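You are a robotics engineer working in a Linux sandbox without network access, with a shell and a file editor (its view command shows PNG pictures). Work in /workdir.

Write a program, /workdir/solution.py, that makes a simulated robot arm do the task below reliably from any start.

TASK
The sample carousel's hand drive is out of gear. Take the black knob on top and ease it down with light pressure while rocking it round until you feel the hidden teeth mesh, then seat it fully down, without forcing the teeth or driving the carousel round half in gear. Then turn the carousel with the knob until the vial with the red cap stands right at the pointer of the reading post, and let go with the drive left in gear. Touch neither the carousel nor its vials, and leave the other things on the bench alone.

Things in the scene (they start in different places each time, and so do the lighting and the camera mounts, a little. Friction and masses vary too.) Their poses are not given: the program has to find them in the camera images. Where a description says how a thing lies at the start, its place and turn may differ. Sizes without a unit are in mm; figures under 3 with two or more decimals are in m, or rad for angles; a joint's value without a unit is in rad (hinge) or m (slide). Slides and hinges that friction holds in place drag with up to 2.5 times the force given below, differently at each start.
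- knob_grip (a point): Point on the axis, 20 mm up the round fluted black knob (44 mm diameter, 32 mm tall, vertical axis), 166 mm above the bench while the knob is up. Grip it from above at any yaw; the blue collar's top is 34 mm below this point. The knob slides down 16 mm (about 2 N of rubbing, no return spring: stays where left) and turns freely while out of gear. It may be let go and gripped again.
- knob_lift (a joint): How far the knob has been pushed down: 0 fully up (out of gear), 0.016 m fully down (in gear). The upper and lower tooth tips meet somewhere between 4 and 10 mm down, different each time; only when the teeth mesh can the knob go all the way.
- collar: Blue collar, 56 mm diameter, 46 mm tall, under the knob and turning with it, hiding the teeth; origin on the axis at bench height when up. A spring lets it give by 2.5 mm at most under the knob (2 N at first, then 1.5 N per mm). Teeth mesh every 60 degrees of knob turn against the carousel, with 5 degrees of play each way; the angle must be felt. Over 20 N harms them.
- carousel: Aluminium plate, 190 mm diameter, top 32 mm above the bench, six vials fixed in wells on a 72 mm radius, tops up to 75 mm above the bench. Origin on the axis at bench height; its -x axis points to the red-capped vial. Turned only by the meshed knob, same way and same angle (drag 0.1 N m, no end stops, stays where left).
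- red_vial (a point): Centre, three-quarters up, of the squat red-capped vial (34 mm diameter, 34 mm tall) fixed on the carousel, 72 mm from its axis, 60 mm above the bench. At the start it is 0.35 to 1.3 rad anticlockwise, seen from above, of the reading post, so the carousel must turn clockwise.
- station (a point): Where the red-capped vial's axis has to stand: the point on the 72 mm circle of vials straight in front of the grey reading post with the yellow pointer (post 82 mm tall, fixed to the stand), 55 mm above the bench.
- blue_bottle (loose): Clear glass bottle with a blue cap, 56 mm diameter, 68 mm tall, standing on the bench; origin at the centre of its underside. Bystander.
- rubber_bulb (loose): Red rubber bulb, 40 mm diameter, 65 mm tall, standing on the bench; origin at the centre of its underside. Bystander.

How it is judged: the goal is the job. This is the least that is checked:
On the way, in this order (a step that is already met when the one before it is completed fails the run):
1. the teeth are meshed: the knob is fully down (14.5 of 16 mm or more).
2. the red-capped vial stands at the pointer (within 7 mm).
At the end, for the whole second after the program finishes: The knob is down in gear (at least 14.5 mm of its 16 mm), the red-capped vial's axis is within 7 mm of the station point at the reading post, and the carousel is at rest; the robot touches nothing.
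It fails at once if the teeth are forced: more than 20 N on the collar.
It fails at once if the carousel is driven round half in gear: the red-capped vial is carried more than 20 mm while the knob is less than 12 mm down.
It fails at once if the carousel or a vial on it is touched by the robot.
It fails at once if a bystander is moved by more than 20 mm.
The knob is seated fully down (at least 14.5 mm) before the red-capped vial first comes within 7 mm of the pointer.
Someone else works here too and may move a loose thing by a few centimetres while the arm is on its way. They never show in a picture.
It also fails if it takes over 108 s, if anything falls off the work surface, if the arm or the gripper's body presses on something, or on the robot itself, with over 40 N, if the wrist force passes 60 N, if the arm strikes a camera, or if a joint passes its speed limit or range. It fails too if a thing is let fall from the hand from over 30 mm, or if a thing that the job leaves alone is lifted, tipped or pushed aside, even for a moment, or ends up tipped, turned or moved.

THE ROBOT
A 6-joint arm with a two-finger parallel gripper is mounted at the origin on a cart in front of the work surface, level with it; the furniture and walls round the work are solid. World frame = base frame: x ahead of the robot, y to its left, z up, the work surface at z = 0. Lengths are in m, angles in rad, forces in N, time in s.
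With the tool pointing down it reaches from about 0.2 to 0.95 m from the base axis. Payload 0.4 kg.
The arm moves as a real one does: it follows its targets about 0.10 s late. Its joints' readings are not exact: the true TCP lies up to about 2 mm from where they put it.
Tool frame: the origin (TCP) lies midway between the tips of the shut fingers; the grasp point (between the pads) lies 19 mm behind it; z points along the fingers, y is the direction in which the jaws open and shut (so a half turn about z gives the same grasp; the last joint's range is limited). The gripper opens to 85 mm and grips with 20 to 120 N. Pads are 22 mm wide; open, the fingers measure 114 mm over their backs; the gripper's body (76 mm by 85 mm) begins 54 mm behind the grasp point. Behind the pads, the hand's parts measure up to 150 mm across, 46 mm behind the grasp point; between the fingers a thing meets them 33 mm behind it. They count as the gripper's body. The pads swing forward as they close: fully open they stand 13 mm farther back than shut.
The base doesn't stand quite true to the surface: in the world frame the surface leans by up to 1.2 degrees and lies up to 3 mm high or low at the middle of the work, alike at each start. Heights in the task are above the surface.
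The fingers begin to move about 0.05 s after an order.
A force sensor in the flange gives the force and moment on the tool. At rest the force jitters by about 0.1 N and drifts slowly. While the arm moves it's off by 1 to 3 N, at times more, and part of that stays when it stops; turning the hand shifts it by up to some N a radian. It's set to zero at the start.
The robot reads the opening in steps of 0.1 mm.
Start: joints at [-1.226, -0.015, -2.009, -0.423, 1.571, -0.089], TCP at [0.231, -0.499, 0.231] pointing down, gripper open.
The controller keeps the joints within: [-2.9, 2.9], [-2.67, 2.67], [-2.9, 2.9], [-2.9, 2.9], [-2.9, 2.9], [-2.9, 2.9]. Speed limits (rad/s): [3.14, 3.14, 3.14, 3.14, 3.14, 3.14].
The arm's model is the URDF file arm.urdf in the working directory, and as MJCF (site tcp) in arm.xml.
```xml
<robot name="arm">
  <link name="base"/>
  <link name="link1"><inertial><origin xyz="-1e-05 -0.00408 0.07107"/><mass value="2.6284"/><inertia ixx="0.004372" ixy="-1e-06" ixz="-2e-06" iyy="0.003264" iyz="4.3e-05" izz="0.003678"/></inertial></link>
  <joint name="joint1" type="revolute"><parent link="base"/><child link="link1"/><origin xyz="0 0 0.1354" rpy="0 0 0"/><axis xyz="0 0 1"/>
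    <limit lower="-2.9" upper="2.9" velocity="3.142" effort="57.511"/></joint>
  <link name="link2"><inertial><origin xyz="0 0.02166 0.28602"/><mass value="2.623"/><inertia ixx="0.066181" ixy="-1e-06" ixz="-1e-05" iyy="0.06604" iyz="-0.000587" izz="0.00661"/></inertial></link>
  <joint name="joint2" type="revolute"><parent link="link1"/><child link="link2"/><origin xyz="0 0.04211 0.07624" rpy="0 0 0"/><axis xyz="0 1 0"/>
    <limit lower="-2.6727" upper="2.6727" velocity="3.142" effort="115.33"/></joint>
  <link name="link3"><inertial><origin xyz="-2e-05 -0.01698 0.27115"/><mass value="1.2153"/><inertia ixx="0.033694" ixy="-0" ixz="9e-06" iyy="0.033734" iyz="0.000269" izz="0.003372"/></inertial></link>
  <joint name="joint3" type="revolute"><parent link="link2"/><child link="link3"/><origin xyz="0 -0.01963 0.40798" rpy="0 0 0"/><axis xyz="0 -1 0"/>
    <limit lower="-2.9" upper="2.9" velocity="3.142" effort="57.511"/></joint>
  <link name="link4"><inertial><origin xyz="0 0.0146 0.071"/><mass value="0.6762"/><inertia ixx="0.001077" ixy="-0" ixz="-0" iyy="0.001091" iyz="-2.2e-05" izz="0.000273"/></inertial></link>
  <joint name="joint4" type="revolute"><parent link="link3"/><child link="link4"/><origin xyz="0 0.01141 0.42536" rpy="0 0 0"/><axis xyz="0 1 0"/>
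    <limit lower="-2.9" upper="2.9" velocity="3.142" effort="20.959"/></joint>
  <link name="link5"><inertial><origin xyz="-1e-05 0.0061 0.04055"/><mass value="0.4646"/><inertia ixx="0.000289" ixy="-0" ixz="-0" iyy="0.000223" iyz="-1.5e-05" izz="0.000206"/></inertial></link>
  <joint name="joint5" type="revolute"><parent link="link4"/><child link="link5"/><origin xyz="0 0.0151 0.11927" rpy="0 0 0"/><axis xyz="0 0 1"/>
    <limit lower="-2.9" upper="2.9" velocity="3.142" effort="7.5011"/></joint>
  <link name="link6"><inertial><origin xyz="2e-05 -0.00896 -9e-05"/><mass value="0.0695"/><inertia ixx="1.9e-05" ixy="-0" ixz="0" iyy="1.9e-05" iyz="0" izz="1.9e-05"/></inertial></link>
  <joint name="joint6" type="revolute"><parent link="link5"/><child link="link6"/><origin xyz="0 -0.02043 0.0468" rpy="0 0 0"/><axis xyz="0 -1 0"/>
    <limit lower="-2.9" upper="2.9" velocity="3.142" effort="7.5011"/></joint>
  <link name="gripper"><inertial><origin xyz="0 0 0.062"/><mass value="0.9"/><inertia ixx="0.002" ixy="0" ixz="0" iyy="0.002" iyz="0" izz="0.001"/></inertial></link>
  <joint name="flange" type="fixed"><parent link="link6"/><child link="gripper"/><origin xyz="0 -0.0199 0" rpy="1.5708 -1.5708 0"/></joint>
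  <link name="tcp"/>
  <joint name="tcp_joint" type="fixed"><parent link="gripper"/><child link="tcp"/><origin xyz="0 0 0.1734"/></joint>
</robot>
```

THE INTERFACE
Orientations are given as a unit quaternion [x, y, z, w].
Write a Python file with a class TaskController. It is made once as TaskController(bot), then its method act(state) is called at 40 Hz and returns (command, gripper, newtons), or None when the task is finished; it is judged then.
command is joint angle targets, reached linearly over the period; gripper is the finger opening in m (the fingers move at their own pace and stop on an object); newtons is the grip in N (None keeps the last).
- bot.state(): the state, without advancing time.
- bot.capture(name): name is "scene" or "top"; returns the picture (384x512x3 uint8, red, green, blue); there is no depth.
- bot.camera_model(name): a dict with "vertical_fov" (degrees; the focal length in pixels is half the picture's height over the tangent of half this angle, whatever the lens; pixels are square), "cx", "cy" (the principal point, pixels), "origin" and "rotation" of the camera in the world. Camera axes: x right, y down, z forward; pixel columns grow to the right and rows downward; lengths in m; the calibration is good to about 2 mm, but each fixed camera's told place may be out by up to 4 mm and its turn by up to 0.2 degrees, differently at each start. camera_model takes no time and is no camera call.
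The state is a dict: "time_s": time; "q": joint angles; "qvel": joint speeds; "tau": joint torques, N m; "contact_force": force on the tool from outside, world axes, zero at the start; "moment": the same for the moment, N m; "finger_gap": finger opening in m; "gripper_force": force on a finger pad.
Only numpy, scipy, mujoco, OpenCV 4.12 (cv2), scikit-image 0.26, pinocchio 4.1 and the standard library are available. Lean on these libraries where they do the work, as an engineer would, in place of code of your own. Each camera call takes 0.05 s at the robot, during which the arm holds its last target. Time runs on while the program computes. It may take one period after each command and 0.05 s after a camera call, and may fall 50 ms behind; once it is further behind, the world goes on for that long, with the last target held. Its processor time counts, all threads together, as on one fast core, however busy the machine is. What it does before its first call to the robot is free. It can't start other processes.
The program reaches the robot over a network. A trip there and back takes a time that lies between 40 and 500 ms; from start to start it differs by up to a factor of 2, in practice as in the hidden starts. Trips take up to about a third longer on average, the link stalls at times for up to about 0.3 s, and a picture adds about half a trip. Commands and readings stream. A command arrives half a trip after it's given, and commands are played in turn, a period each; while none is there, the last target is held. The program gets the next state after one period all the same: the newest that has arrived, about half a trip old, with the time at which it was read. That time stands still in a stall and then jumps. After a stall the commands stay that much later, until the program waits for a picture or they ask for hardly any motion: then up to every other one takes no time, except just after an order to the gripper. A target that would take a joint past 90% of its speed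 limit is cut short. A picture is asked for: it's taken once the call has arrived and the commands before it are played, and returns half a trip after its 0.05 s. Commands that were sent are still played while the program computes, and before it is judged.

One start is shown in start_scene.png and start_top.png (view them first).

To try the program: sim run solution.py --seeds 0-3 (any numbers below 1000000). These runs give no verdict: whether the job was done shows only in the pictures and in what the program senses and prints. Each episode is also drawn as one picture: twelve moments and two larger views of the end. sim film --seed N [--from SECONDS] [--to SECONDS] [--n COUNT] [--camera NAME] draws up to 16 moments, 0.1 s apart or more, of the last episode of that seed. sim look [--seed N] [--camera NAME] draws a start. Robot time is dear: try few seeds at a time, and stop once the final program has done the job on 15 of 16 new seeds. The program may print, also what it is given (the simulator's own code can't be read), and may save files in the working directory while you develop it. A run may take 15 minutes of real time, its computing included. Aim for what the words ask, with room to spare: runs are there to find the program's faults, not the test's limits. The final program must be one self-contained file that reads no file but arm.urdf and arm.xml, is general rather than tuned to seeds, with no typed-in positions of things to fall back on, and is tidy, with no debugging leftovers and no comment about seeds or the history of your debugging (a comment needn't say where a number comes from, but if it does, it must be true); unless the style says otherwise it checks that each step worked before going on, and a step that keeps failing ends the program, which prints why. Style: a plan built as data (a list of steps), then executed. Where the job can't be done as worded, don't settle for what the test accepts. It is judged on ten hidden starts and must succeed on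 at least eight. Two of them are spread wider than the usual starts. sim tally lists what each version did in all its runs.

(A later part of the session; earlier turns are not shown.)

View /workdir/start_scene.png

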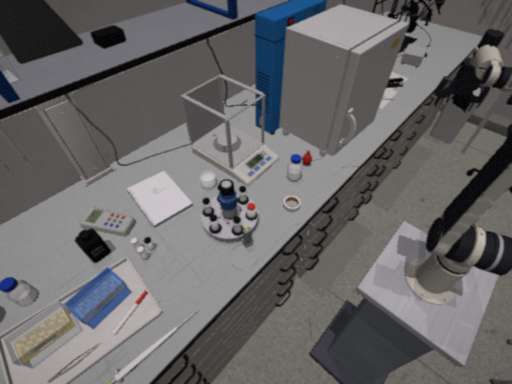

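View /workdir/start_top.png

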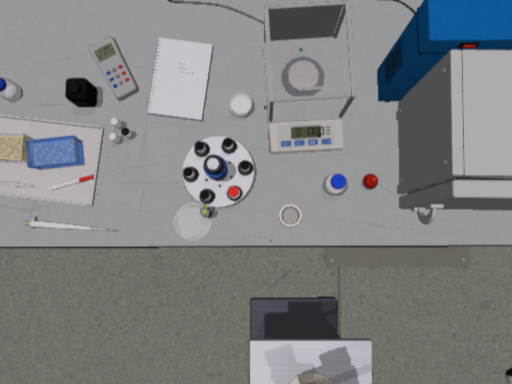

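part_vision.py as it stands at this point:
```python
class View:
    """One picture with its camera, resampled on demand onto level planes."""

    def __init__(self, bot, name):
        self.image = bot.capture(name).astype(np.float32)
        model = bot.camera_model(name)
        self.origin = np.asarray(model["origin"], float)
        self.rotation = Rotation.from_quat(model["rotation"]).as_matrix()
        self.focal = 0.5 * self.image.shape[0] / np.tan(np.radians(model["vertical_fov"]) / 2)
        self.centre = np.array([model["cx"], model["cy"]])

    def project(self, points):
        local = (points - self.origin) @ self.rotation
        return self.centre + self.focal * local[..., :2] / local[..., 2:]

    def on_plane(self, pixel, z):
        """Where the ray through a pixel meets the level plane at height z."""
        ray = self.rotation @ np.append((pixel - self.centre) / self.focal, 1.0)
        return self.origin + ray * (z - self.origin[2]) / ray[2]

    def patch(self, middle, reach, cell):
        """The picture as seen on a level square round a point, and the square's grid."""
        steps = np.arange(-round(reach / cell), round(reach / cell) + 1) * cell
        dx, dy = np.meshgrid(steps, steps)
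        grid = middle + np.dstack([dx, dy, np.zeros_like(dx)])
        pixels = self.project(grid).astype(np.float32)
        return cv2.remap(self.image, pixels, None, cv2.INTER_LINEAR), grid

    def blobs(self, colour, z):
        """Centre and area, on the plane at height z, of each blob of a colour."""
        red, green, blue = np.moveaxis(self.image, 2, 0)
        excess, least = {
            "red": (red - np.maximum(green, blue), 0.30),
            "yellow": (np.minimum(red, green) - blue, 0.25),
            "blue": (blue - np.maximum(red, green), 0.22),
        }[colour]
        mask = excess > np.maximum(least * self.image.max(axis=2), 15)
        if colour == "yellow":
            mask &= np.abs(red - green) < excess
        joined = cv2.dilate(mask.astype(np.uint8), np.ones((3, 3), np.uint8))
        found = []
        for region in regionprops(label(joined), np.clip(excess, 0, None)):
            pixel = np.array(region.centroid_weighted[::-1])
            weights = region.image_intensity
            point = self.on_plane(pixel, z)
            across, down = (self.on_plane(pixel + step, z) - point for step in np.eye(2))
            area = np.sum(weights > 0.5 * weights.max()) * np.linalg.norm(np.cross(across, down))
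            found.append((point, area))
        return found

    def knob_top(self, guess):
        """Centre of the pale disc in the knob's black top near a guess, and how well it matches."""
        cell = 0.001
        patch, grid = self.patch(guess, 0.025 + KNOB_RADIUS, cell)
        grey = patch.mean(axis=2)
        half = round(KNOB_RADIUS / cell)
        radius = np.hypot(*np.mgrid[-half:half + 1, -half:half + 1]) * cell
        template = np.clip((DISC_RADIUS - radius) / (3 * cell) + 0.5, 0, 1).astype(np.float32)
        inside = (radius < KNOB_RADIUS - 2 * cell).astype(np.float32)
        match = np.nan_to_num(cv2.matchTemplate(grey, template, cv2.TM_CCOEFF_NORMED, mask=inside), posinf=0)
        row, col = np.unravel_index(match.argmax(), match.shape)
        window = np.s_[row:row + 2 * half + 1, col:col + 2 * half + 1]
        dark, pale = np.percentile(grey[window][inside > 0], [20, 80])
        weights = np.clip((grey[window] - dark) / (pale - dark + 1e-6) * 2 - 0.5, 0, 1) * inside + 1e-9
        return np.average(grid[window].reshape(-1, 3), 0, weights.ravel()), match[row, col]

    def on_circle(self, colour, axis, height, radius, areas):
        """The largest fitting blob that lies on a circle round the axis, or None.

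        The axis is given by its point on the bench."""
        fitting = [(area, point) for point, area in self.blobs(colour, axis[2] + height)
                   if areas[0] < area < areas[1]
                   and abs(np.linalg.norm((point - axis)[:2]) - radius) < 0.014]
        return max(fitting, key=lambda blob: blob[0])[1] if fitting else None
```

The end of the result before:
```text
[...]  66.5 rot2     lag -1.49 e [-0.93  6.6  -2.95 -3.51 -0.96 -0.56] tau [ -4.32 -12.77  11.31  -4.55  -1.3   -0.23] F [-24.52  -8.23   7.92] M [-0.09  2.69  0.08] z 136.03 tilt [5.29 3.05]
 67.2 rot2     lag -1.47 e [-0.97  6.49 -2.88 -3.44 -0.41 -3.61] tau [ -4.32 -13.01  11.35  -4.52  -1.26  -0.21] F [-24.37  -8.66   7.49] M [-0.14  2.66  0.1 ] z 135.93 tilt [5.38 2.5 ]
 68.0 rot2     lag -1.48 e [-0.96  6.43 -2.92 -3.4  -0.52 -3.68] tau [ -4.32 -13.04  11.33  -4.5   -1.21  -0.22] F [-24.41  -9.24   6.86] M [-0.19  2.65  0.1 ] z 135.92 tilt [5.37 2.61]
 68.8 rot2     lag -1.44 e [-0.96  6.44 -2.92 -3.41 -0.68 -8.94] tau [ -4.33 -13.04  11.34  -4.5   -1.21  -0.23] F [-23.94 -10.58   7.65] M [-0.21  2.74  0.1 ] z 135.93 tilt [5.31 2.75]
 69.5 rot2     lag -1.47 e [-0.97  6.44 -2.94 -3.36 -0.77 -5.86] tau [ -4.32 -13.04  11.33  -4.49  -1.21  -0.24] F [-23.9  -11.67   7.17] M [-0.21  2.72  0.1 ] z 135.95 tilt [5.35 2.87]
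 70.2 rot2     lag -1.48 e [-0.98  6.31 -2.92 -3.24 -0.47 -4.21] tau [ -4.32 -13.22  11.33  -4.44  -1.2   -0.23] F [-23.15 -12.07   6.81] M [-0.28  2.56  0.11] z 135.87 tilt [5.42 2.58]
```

```bash
cd /workdir; cat > s_head.py <<'E'
"""Put the sample carousel's hand drive in gear and turn the red-capped vial to the pointer.

The cameras give the knob's place and the angles of the vial and the pointer. The rest is
felt: the jaws centre the hand on the knob, and the upward force against the measured
height tells rubbing, tooth tips, meshing and the end stops apart. The job is the list
PLAN at the end of this file; TaskController works through it.
"""
from collections import deque, namedtuple
from dataclasses import dataclass
from typing import Callable

import cv2
import mujoco
import numpy as np
from scipy.spatial.transform import Rotation
from skimage.measure import label, regionprops

PERIOD = 0.025
TIME_LIMIT = 102.0              # leaves time to let go
LINK_DELAY = 0.9                # allowance for a command's effect to show in the readings

# The carousel. Heights are above the bench, with the knob up.
KNOB_TOP = 0.178
KNOB_RADIUS = 0.022
DISC_RADIUS = 0.015             # the pale disc in the knob's top
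COLLAR_HEIGHT = 0.120
CAP_HEIGHT, CAP_CIRCLE, CAP_AREAS = 0.0815, 0.072, (2e-4, 1e-3)
POINTER_HEIGHT, POINTER_CIRCLE, POINTER_AREAS = 0.079, 0.107, (2e-5, 4e-4)
STROKE = 0.016
SEATED = 0.0145
PITCH = np.radians(60)
PLAY = np.radians(5)

# The hand.
SWING_RADIUS, SWING_HEIGHT = 0.36, 0.33
HOVER = 0.09                    # TCP above the knob's top
GRIP_DEPTH = 0.030              # TCP below the knob's top
OPEN, SHUT = 0.075, 0.032
LIGHT_GRIP, FIRM_GRIP = 20.0, 40.0
JAW_SPEED = 0.03
YIELD_RATE = 1e-4               # m/s of giving way sideways, per N

# Feeling for the teeth. Pressures are upward forces on the hand beyond the knob's rubbing.
EASE_SPEED = 0.002
BLOCKED_PRESSURE = 2.2
ROCKING_PRESSURE = 3.2
FREE_PRESSURE = 1.3
MOST_PRESSURE = 12.0
TOP_STOP_PULL = 6.0
ROCK_ON, ROCK_BACK, ROCK_SPEED = np.radians(14), np.radians(4), np.radians(10)

# Turning.
TURN_SPEED = np.radians(20)
AIM = np.radians(1.2)
ACCEPTED_MISS = np.radians(3)


class StepFailed(Exception):
    """A step did not have the effect it should."""


def require(condition, complaint):
    if not condition:
        raise StepFailed(complaint)


def wrap(angle):
    return (angle + np.pi) % (2 * np.pi) - np.pi


def bearing(point, axis):
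    return np.arctan2(point[1] - axis[1], point[0] - axis[0])


E
cat > s_vision.py <<'E'
class View:
    """One picture with its camera, resampled on demand onto level planes."""

    def __init__(self, bot, name):
        self.image = bot.capture(name).astype(np.float32)
        model = bot.camera_model(name)
        self.origin = np.asarray(model["origin"], float)
        self.rotation = Rotation.from_quat(model["rotation"]).as_matrix()
        self.focal = 0.5 * self.image.shape[0] / np.tan(np.radians(model["vertical_fov"]) / 2)
        self.centre = np.array([model["cx"], model["cy"]])

    def project(self, points):
        local = (points - self.origin) @ self.rotation
        return self.centre + self.focal * local[..., :2] / local[..., 2:]

    def on_plane(self, pixel, z):
        """Where the ray through a pixel meets the level plane at height z."""
        ray = self.rotation @ np.append((pixel - self.centre) / self.focal, 1.0)
        return self.origin + ray * (z - self.origin[2]) / ray[2]

    def patch(self, middle, reach, cell):
        """The picture as seen on a level square round a point, and the square's grid."""
        steps = np.arange(-round(reach / cell), round(reach / cell) + 1) * cell
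        dx, dy = np.meshgrid(steps, steps)
        grid = middle + np.dstack([dx, dy, np.zeros_like(dx)])
        pixels = self.project(grid).astype(np.float32)
        return cv2.remap(self.image, pixels, None, cv2.INTER_LINEAR), grid

    def blobs(self, colour, z):
        """Centre and area, on the plane at height z, of each blob of a colour."""
        red, green, blue = np.moveaxis(self.image, 2, 0)
        excess, least_share = {
            "red": (red - np.maximum(green, blue), 0.30),
            "yellow": (np.minimum(red, green) - blue, 0.25),
            "blue": (blue - np.maximum(red, green), 0.22),
        }[colour]
        mask = excess > np.maximum(least_share * self.image.max(axis=2), 15)
        if colour == "yellow":
            mask &= np.abs(red - green) < excess
        joined = cv2.dilate(mask.astype(np.uint8), np.ones((3, 3), np.uint8))
        found = []
        for region in regionprops(label(joined), np.clip(excess, 0, None)):
            pixel = np.array(region.centroid_weighted[::-1])
            weights = region.image_intensity
            point = self.on_plane(pixel, z)
            across, down = (self.on_plane(pixel + step, z) - point for step in np.eye(2))
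            area = np.sum(weights > 0.5 * weights.max()) * np.linalg.norm(np.cross(across, down))
            found.append((point, area))
        return found

    def knob_top(self, guess, reach):
        """Centre of the pale disc in the knob's black top near a guess, or None."""
        cell = 0.001
        patch, grid = self.patch(guess, reach + KNOB_RADIUS, cell)
        grey = patch.mean(axis=2)
        half = round(KNOB_RADIUS / cell)
        radius = np.hypot(*np.mgrid[-half:half + 1, -half:half + 1]) * cell
        template = np.clip((DISC_RADIUS - radius) / (3 * cell) + 0.5, 0, 1).astype(np.float32)
        inside = (radius < KNOB_RADIUS - 2 * cell).astype(np.float32)
        match = cv2.matchTemplate(grey, template, cv2.TM_CCOEFF_NORMED, mask=inside)
        match = np.nan_to_num(match, posinf=0)
        if match.max() < 0.7:
            return None
        row, col = np.unravel_index(match.argmax(), match.shape)
        window = np.s_[row:row + 2 * half + 1, col:col + 2 * half + 1]
        dark, pale = np.percentile(grey[window][inside > 0], [20, 80])
        weights = np.clip(2 * (grey[window] - dark) / (pale - dark) - 0.5, 0, 1) * inside
        return np.average(grid[window].reshape(-1, 3), 0, weights.ravel())

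    def _bearing_of(self, colour, knob, height, circle, areas):
        """Bearing of the largest fitting blob on a circle round the knob's axis, or None.

        knob is the top of the raised knob as this same camera saw it, so that the
        camera's calibration error largely cancels."""
        fitting = [(area, bearing(point, knob))
                   for point, area in self.blobs(colour, knob[2] - KNOB_TOP + height)
                   if areas[0] < area < areas[1]
                   and abs(np.linalg.norm((point - knob)[:2]) - circle) < 0.012]
        return max(fitting)[1] if fitting else None

    def cap_bearing(self, knob):
        return self._bearing_of("red", knob, CAP_HEIGHT, CAP_CIRCLE, CAP_AREAS)

    def pointer_bearing(self, knob):
        return self._bearing_of("yellow", knob, POINTER_HEIGHT, POINTER_CIRCLE, POINTER_AREAS)

    def carousel(self):
        """Knob top, cap bearing and pointer bearing, found from the blue collar; or None."""
        for collar, area in self.blobs("blue", COLLAR_HEIGHT):
            if 5e-5 < area < 4e-3:
                knob = self.knob_top(np.append(collar[:2], KNOB_TOP), 0.032)
                if knob is not None:
                    cap, pointer = self.cap_bearing(knob), self.pointer_bearing(knob)
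                    if cap is not None and pointer is not None:
                        return knob, cap, pointer
        return None


def triangulate(*sights):
    """The point nearest to several lines, each given by two of its points."""
    matrix, vector = np.zeros((3, 3)), np.zeros(3)
    for origin, point in sights:
        ray = (point - origin) / np.linalg.norm(point - origin)
        across = np.eye(3) - np.outer(ray, ray)
        matrix += across
        vector += across @ point
    return np.linalg.solve(matrix, vector)


E
cat > s_rest.py <<'E'
Reading = namedtuple("Reading", "time pose force gap pad_force speed")


class Hand:
    """The tool, pointing down, at poses (x, y, z, yaw). Motions yield once per period."""

    def __init__(self, bot):
        self.model = mujoco.MjModel.from_xml_path("arm.xml")
        self.data = mujoco.MjData(self.model)
        self.site = self.model.site("tcp").id
        state = bot.state()
        self.joints = np.array(state["q"], float)
        self.target = self._pose(self.joints, 0.0)
        self.opening, self.grip = OPEN, LIGHT_GRIP
        self.readings = deque(maxlen=40)
        self.stale = 0
        self.free_air = deque(maxlen=2)
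        self.holding = False
        self.sense(state)

    def _frame(self, joints):
        self.data.qpos[:] = joints
        mujoco.mj_kinematics(self.model, self.data)
        return self.data.site_xpos[self.site], self.data.site_xmat[self.site].reshape(3, 3)

    def _pose(self, joints, near_yaw):
        position, frame = self._frame(joints)
        return np.append(position, near_yaw + wrap(np.arctan2(frame[1, 0], frame[0, 0]) - near_yaw))

    def sense(self, state):
        if self.readings and state["time_s"] <= self.now.time:
            self.stale += 1
            return
        self.stale = 0
        self.readings.append(Reading(
            state["time_s"], self._pose(state["q"], self.target[3]), np.array(state["contact_force"]),
            state["finger_gap"], state["gripper_force"], np.abs(state["qvel"]).max()))

    def command(self):
        """The order for this period. While it holds the knob, the hand gives way sideways."""
        if self.holding and self.live:
            load = self.side_load()
            self.target[:2] += YIELD_RATE * PERIOD * (np.clip(load, -15, 15) - np.clip(load, -1, 1))
        cos, sin = np.cos(self.target[3]), np.sin(self.target[3])
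        wanted = np.array([[cos, sin, 0], [sin, -cos, 0], [0, 0, -1]])
        jacobian = np.zeros((6, 6))
        for _ in range(3):
            position, frame = self._frame(self.joints)
            error = np.append(self.target[:3] - position, Rotation.from_matrix(wanted @ frame.T).as_rotvec())
            mujoco.mj_comPos(self.model, self.data)
            mujoco.mj_jacSite(self.model, self.data, jacobian[:3], jacobian[3:], self.site)
            self.joints = self.joints + np.linalg.solve(jacobian, error)
        return self.joints, self.opening, self.grip

    @property
    def now(self):
        return self.readings[-1]

    @property
    def live(self):
        """False while the link stalls; motions that go by feel then pause."""
        return self.stale < 3

    def raw_force(self, count):
        return np.mean([reading.force for reading in list(self.readings)[-count:]], axis=0)

    def tare(self):
        """Note what the force sensor reads with nothing touched."""
        self.free_air.append((self.now.pose[3], self.raw_force(12)))

    def up_force(self):
        return self.raw_force(6)[2] - self.free_air[-1][1][2]

    def side_load(self):
        """Level force less the sensor's bias, which turns with the hand: needs tares at two yaws."""
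        (turn_a, bias_a), (turn_b, bias_b) = ((np.exp(1j * yaw), complex(*force[:2]))
                                              for yaw, force in self.free_air)
        bias = bias_a + (bias_b - bias_a) * (np.exp(1j * self.now.pose[3]) - turn_a) / (turn_b - turn_a)
        return self.raw_force(6)[:2] - [bias.real, bias.imag]

    @staticmethod
    def _shares(seconds):
        """The share of a smooth move that falls in each of its periods."""
        phase = np.linspace(0, 1, max(round(seconds / PERIOD), 1) + 1)
        return np.diff(phase ** 2 * (3 - 2 * phase))

    def shift(self, seconds, x=0.0, y=0.0, z=0.0, yaw=0.0):
        for share in self._shares(seconds):
            self.target += share * np.array([x, y, z, yaw])
            yield

    def move(self, seconds, pose):
        yield from self.shift(seconds, *(pose - self.target))

    def swing(self, seconds, angle, yaw):
        """Move on an arc round the arm's base."""
        for share in self._shares(seconds):
            self.target[:3] = Rotation.from_euler("z", share * angle).apply(self.target[:3])
            self.target[3] += share * yaw
            yield

    def jaws(self, opening):
        for self.opening in np.linspace(self.opening, opening,
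                                        round(abs(opening - self.opening) / JAW_SPEED / PERIOD) + 2):
            yield

    def settle(self):
        """Hold until the readings show the last command carried out and the arm at rest."""
        caught_up = self.now.time + LINK_DELAY
        while self.now.time < caught_up or (self.now.speed > 0.02 and self.now.time < caught_up + 1):
            yield


class Job:
    """The steps of the job and what they have learnt. A step raises StepFailed if it did not work."""

    def __init__(self, bot):
        self.bot = bot
        self.hand = Hand(bot)
        self.knob = None            # top of the raised knob
        self.scene_knob = None      # the same, as the scene camera has it
        self.station = None         # bearing of the pointer from the axis
        self.miss = None            # how far the vial stands anticlockwise of the pointer
        self.top_z = None           # TCP height with the held knob fully up
        self.rubbing = None         # upward force while the knob slides down freely
        self.rocked = 0.0           # how far round the teeth have been searched for
        self.release_pose = None

    def depth(self):
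        return self.top_z - self.hand.now.pose[2]

    def pressure(self):
        pressure = self.hand.up_force() - self.rubbing
        require(pressure < MOST_PRESSURE, f"the knob resists with {pressure:.0f} N")
        return pressure

    def look_at_vial(self):
        view = View(self.bot, "scene")
        cap = view.cap_bearing(self.scene_knob)
        require(cap is not None, "the red cap is not in sight")
        self.miss = wrap(cap - self.station)
        return view

    def locate(self):
        yield
        top, scene = View(self.bot, "top"), View(self.bot, "scene")
        found = top.carousel()
        require(found is not None, "the top camera shows no knob with a red cap and a pointer")
        knob, cap, pointer = found
        self.scene_knob = scene.knob_top(knob, 0.022)
        require(self.scene_knob is not None, "the scene camera does not confirm the knob")
        self.knob = triangulate((top.origin, knob), (scene.origin, self.scene_knob))
        self.knob[2] = (self.knob[2] + KNOB_TOP) / 2
        second = scene.pointer_bearing(self.scene_knob)
        agreed = second is not None and abs(wrap(second - pointer)) < ACCEPTED_MISS
        self.station = pointer + wrap(second - pointer) / 2 if agreed else pointer
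        self.miss = wrap(cap - pointer)

    def travel(self):
        """Draw in and swing round short of the bench, then reach out over the knob."""
        hand = self.hand
        start, end = bearing(hand.target, (0, 0)), bearing(self.knob, (0, 0))
        yaw = end - np.pi / 2
        yield from hand.move(1.5, [SWING_RADIUS * np.cos(start), SWING_RADIUS * np.sin(start),
                                   SWING_HEIGHT, hand.target[3]])
        yield from hand.swing(2.2, end - start, yaw - hand.target[3])
        yield from hand.move(1.8, [*self.knob[:2], self.knob[2] + HOVER, yaw])
        yield from hand.settle()
        require(np.linalg.norm((hand.now.pose - hand.target)[:3]) < 0.005, "the arm did not get there")

    def lower(self, pose=None):
        """Bring the open jaws down round the knob."""
        hand = self.hand
        if pose is None:
            pose = [*self.knob[:2], self.knob[2] - GRIP_DEPTH, hand.target[3]]
        before = hand.raw_force(12)
        yield from hand.move(2.2, pose)
        yield from hand.settle()
        require(np.linalg.norm(hand.raw_force(12) - before) < 6, "the hand met something on the way down")

    def close_on_knob(self):
        """Shut the jaws, and move the target to where they draw the hand."""
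        hand = self.hand
        yield from hand.jaws(SHUT)
        yield from hand.settle()
        jaw_axis = np.array([np.sin(hand.target[3]), -np.cos(hand.target[3])])
        for _ in range(3):
            drawn = (hand.now.pose - hand.target)[:2] @ jaw_axis
            if abs(drawn) < 0.0004:
                break
            yield from hand.shift(0.4, *(drawn * jaw_axis))
            yield from hand.settle()
        require(abs(hand.now.gap - 2 * KNOB_RADIUS) < 0.004 and hand.now.pad_force > LIGHT_GRIP / 2,
                f"the jaws stopped at {1000 * hand.now.gap:.0f} mm, not on the knob")

    def open_jaws(self):
        hand = self.hand
        hand.holding = False
        hand.grip = LIGHT_GRIP
        yield from hand.jaws(OPEN)
        yield from hand.settle()
        require(hand.now.gap > OPEN - 0.005, "the jaws did not open")

    def centre(self):
        """Centre on the knob in one direction and turn the jaws to the other."""
        self.hand.tare()
        yield from self.close_on_knob()
        yield from self.open_jaws()
        yield from self.hand.shift(1.4, yaw=np.pi / 2)
        yield from self.hand.settle()
        self.hand.tare()

    def grip(self):
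        yield from self.close_on_knob()
        self.hand.grip = FIRM_GRIP
        self.hand.holding = True

    def find_top_stop(self):
        """Draw the knob up against its stop, from which its depth is then measured."""
        hand = self.hand
        highest = hand.target[2] + STROKE
        while hand.up_force() > -TOP_STOP_PULL:
            require(hand.target[2] < highest, "the knob's top stop was not felt")
            hand.target[2] += hand.live * EASE_SPEED * PERIOD
            yield
        self.top_z = hand.now.pose[2]

    def learn_rubbing(self):
        """Measure the knob's rubbing over the first 3 mm, where no teeth can touch."""
        hand = self.hand
        forces = []
        while self.depth() < 0.003:
            require(hand.up_force() < MOST_PRESSURE and hand.target[2] > self.top_z - STROKE,
                    "the knob does not slide down")
            if self.depth() > 0.0015:
                forces.append(hand.up_force())
            hand.target[2] -= hand.live * EASE_SPEED * PERIOD
            yield
        require(forces, "no readings came while the knob slid")
        self.rubbing = np.median(forces)

    def ease_down(self):
        """Push the knob down until something holds it: the tooth tips or its bottom stop."""
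        hand = self.hand
        for _ in range(5):
            while self.pressure() < BLOCKED_PRESSURE:
                require(self.depth() < STROKE + 0.004, "the jaws slip on the knob")
                hand.target[2] -= hand.live * EASE_SPEED * PERIOD
                yield
            yield from hand.settle()
            if self.pressure() > BLOCKED_PRESSURE:
                return
        raise StepFailed("the knob keeps catching and giving way")

    def seat(self):
        yield from self.ease_down()
        require(self.depth() > SEATED, f"the knob stops {1000 * self.depth():.1f} mm down")

    def rock(self):
        """Rock the knob round under light pressure until it gives, and centre it in the play.

        It works anticlockwise, so that any nudge takes the vial away from the pointer."""
        hand = self.hand
        blocked_at = self.depth()
        step = ROCK_SPEED * PERIOD
        cycle = [step] * round(ROCK_ON / step) + [-step] * round(ROCK_BACK / step)
        count = 0
        while self.pressure() > FREE_PRESSURE and self.depth() < blocked_at + 0.0015:
            require(self.rocked < 2 * PITCH, "the teeth did not mesh in two pitches")
            if hand.live:
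                turn = cycle[count % len(cycle)]
                count += 1
                self.rocked += turn
                hand.target[3] += turn
                if self.pressure() < ROCKING_PRESSURE:
                    hand.target[2] -= EASE_SPEED / 4 * PERIOD
            yield
        yield from hand.shift(0.4, yaw=hand.now.pose[3] + 0.8 * PLAY - hand.target[3])

    def turn(self):
        """Turn the vial to the pointer. The play makes the first turn fall short; pictures give the rest."""
        hand = self.hand
        direction = -np.sign(self.miss)
        for _ in range(6):
            angle = -self.miss
            if np.sign(angle) != direction:
                direction = -direction
                angle += direction * 1.6 * PLAY
            yield from hand.shift(0.5 + abs(angle) / TURN_SPEED, yaw=angle)
            yield from hand.settle()
            require(self.depth() > SEATED, "the knob rose out of gear")
            self.look_at_vial()
            if abs(self.miss) < AIM:
                yield from hand.shift(0.5, yaw=-direction * PLAY / 2)
                return
        raise StepFailed(f"the vial stays {np.degrees(self.miss):.1f} degrees from the pointer")

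    def let_go(self):
        hand = self.hand
        yield from self.open_jaws()
        self.release_pose = hand.target.copy()
        yield from hand.shift(1.5, z=self.knob[2] + HOVER - hand.target[2])
        yield from hand.settle()

    def return_to_knob(self):
        yield from self.lower(self.release_pose)

    def inspect(self):
        """With the hand clear, see that the knob is still down and the vial at the pointer."""
        yield
        view = self.look_at_vial()
        knob = view.knob_top(self.scene_knob - [0, 0, STROKE], 0.016)
        require(knob is not None, "the knob is not in sight")
        axis = (self.scene_knob - [0, 0, 1], self.scene_knob)
        depth = KNOB_TOP - triangulate(axis, (view.origin, knob))[2]
        report = f"knob seen {1000 * depth:.1f} mm down, vial {1000 * CAP_CIRCLE * self.miss:+.1f} mm from the pointer"
        require(depth > SEATED and abs(self.miss) < ACCEPTED_MISS, report)
        print(report)


@dataclass(frozen=True)
class Step:
    """An action, how often it may be tried, and the steps to take before each new try."""
    name: str
    action: Callable
    tries: int = 1
    remedy: tuple = ()


OPEN_JAWS = Step("open the jaws", Job.open_jaws)
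GRIP = Step("grip the knob", Job.grip, tries=2, remedy=(OPEN_JAWS,))
SEAT = Step("ease the knob fully down", Job.seat, tries=8,
            remedy=(Step("rock the knob until the teeth mesh", Job.rock),))
TURN = Step("turn the vial to the pointer", Job.turn)
LET_GO = Step("let go and draw back", Job.let_go)

PLAN = [
    Step("find the knob, the red cap and the pointer", Job.locate, tries=3),
    Step("move over the knob", Job.travel),
    Step("lower the hand round the knob", Job.lower),
    Step("centre the hand on the knob", Job.centre, tries=2, remedy=(OPEN_JAWS,)),
    GRIP,
    Step("feel the knob's top stop", Job.find_top_stop),
    Step("feel the knob's rubbing", Job.learn_rubbing),
    SEAT,
    TURN,
    LET_GO,
    Step("inspect the result", Job.inspect, tries=2,
         remedy=(Step("return to the knob", Job.return_to_knob), GRIP, SEAT, TURN, LET_GO)),
]


class TaskController:
    def __init__(self, bot):
        self.job = Job(bot)
        self.script = self.run()

    def act(self, state):
        self.job.hand.sense(state)
        try:
            next(self.script)
        except StopIteration:
            return None
        return self.job.hand.command()

    def run(self):
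        hand = self.job.hand
        try:
            for _ in self.execute(PLAN):
                require(hand.now.time < TIME_LIMIT, "out of time")
                yield
            print("done")
        except StepFailed as failure:
            print(f"stopped: {failure}")
            hand.holding = False
            yield from hand.jaws(OPEN)

    def execute(self, steps):
        for step in steps:
            for tries_left in reversed(range(step.tries)):
                print(f"{self.job.hand.now.time:5.1f} s  {step.name}")
                try:
                    yield from step.action(self.job)
                    break
                except StepFailed as failure:
                    if not tries_left:
                        raise StepFailed(f"could not {step.name}: {failure}") from None
                    print(f"         {failure}")
                yield from self.execute(step.remedy)
E
cat s_head.py s_vision.py s_rest.py > solution.py
cat > devtail.py <<'E'

import pickle
_Base=TaskController
class TaskController(_Base):
    def __init__(s,bot):
        s.log=[];s.pics=[];s.tag=''
        cap=bot.capture
        class B:
            state=staticmethod(bot.state);camera_model=staticmethod(bot.camera_model)
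            def capture(_,n):
                im=cap(n);s.pics.append((n,im,bot.camera_model(n)));return im
        super().__init__(B())
    def act(s,st):
        r=super().act(st);h=s.job.hand;j=s.job
        g=s.script;tag=''
        fr=s.script.gi_frame
        try:
            g=s.ex
            while g is not None:
                if g.gi_code.co_qualname.startswith('Job.'):tag=g.gi_code.co_name;break
                g=g.gi_yieldfrom
        except Exception:pass
        d=dict(st,cmd=h.target.copy(),g=h.opening,tag=tag,pose=h.now.pose,raw=st['contact_force'],top=j.top_z,rub=j.rubbing,miss=j.miss)
        if len(h.free_air)==2:d['contact_force']=np.r_[h.side_load(),h.up_force()]
        else:d['contact_force']=st['contact_force']-(h.free_air[-1][1] if h.free_air else st['contact_force'])
        s.log.append(d)
        if r is None:
            name='data/r_%d.pkl'%round(j.knob[0]*1e5 if j.knob is not None else 0)
            pickle.dump(s.log,open(name,'wb'));pickle.dump(s.pics,open(name.replace('r_','p_'),'wb'))
            L=[l for l in s.log if l['rub'] is not None and l['tag'] in('seat','rock','turn')]
            if L:
                F=np.array([l['contact_force'] for l in L]);T=np.array([l['tag'] for l in L]);D=np.array([l['top']-l['pose'][2] for l in L])*1e3
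                P=F[:,2]-j.rubbing
                print(name,'rub %.1f maxP %.1f rockP %s side %.1f rocked %.0f depth(turn) %s miss0 %.1f'%(j.rubbing,P.max(),P[T=='rock'].max().round(1) if (T=='rock').any() else None,np.hypot(F[:,0],F[:,1]).max(),np.degrees(j.rocked),(D[T=='turn'].min().round(1),D[T=='turn'].max().round(1)) if (T=='turn').any() else None,np.degrees(L[0]['miss'])),'misses',np.degrees(list(dict.fromkeys(l['miss'] for l in s.log if l['miss'] is not None))).round(1))
        return r
    def execute(s,steps):
        g=super().execute(steps)
        if steps is PLAN:s.ex=g
        return g
E
cat solution.py devtail.py > dev.py; sim run dev.py --seeds 0-2
```

```text
seed 0: ran (60.41 s, 0.44 s of it while the program computed)
  peaks (forces smoothed over 0.04 s; joint_speed as a share of its limit): {'wrist_N': 12.28, 'joint_speed': 0.54}
  printed:
      0.0 s  find the knob, the red cap and the pointer
      0.0 s  move over the knob
      8.2 s  lower the hand round the knob
     11.2 s  centre the hand on the knob
     18.2 s  grip the knob
     22.0 s  feel the knob's top stop
     24.3 s  feel the knob's rubbing
     29.3 s  ease the knob fully down
             the knob stops 7.1 mm down
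     33.4 s  rock the knob until the teeth mesh
     39.4 s  ease the knob fully down
     44.5 s  turn the vial to the pointer
     53.2 s  let go and draw back
     58.0 s  inspect the result
    knob seen 17.6 mm down, vial -0.2 mm from the pointer
    done
    data/r_62127.pkl rub 1.0 maxP 10.2 rockP 5.1 side 10.5 rocked 32 depth(turn) (np.float64(16.5), np.float64(16.6)) miss0 67.3 misses [67.3  3.7 -0.2 -0.2]
seed 1: ran (67.54 s, 0.39 s of it while the program computed)
  peaks (forces smoothed over 0.04 s; joint_speed as a share of its limit): {'wrist_N': 17.1, 'joint_speed': 0.55}
  printed:
      0.0 s  find the knob, the red cap and the pointer
      0.0 s  move over the knob
      8.2 s  lower the hand round the knob
     11.3 s  centre the hand on the knob
     19.8 s  grip the knob
     24.8 s  feel the knob's top stop
     28.7 s  feel the knob's rubbing
     36.5 s  ease the knob fully down
             the knob stops 3.8 mm down
     38.0 s  rock the knob until the teeth mesh
     41.5 s  ease the knob fully down
             the knob stops 14.4 mm down
     47.3 s  rock the knob until the teeth mesh
    stopped: could not rock the knob until the teeth mesh: the teeth did not mesh in two pitches
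    data/r_52378.pkl rub 4.2 maxP 11.5 rockP 11.5 side 9.1 rocked 120 depth(turn) None miss0 39.7 misses [39.7]
seed 2: ran (61.54 s, 0.4 s of it while the program computed)
  peaks (forces smoothed over 0.04 s; joint_speed as a share of its limit): {'wrist_N': 15.34, 'joint_speed': 0.54}
  printed:
      0.0 s  find the knob, the red cap and the pointer
      0.0 s  move over the knob
      8.2 s  lower the hand round the knob
     11.2 s  centre the hand on the knob
     20.9 s  grip the knob
     23.3 s  feel the knob's top stop
     26.9 s  feel the knob's rubbing
     33.7 s  ease the knob fully down
             the knob stops 10.0 mm down
     37.4 s  rock the knob until the teeth mesh
     42.9 s  ease the knob fully down
     46.4 s  turn the vial to the pointer
     54.2 s  let go and draw back
     59.0 s  inspect the result
    knob seen 15.4 mm down, vial -0.2 mm from the pointer
    done
    data/r_61774.pkl rub 3.0 maxP 7.7 rockP 5.2 side 8.9 rocked 33 depth(turn) (np.float64(16.3), np.float64(16.3)) miss0 56.4 misses [56.4  3.1 -0.1 -0.1]
seed 0 drawn, picture: /workdir/pics/film_11_0.png
seed 1 drawn, picture: /workdir/pics/film_11_1.png
seed 2 drawn, picture: /workdir/pics/film_11_2.png
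3 run
```

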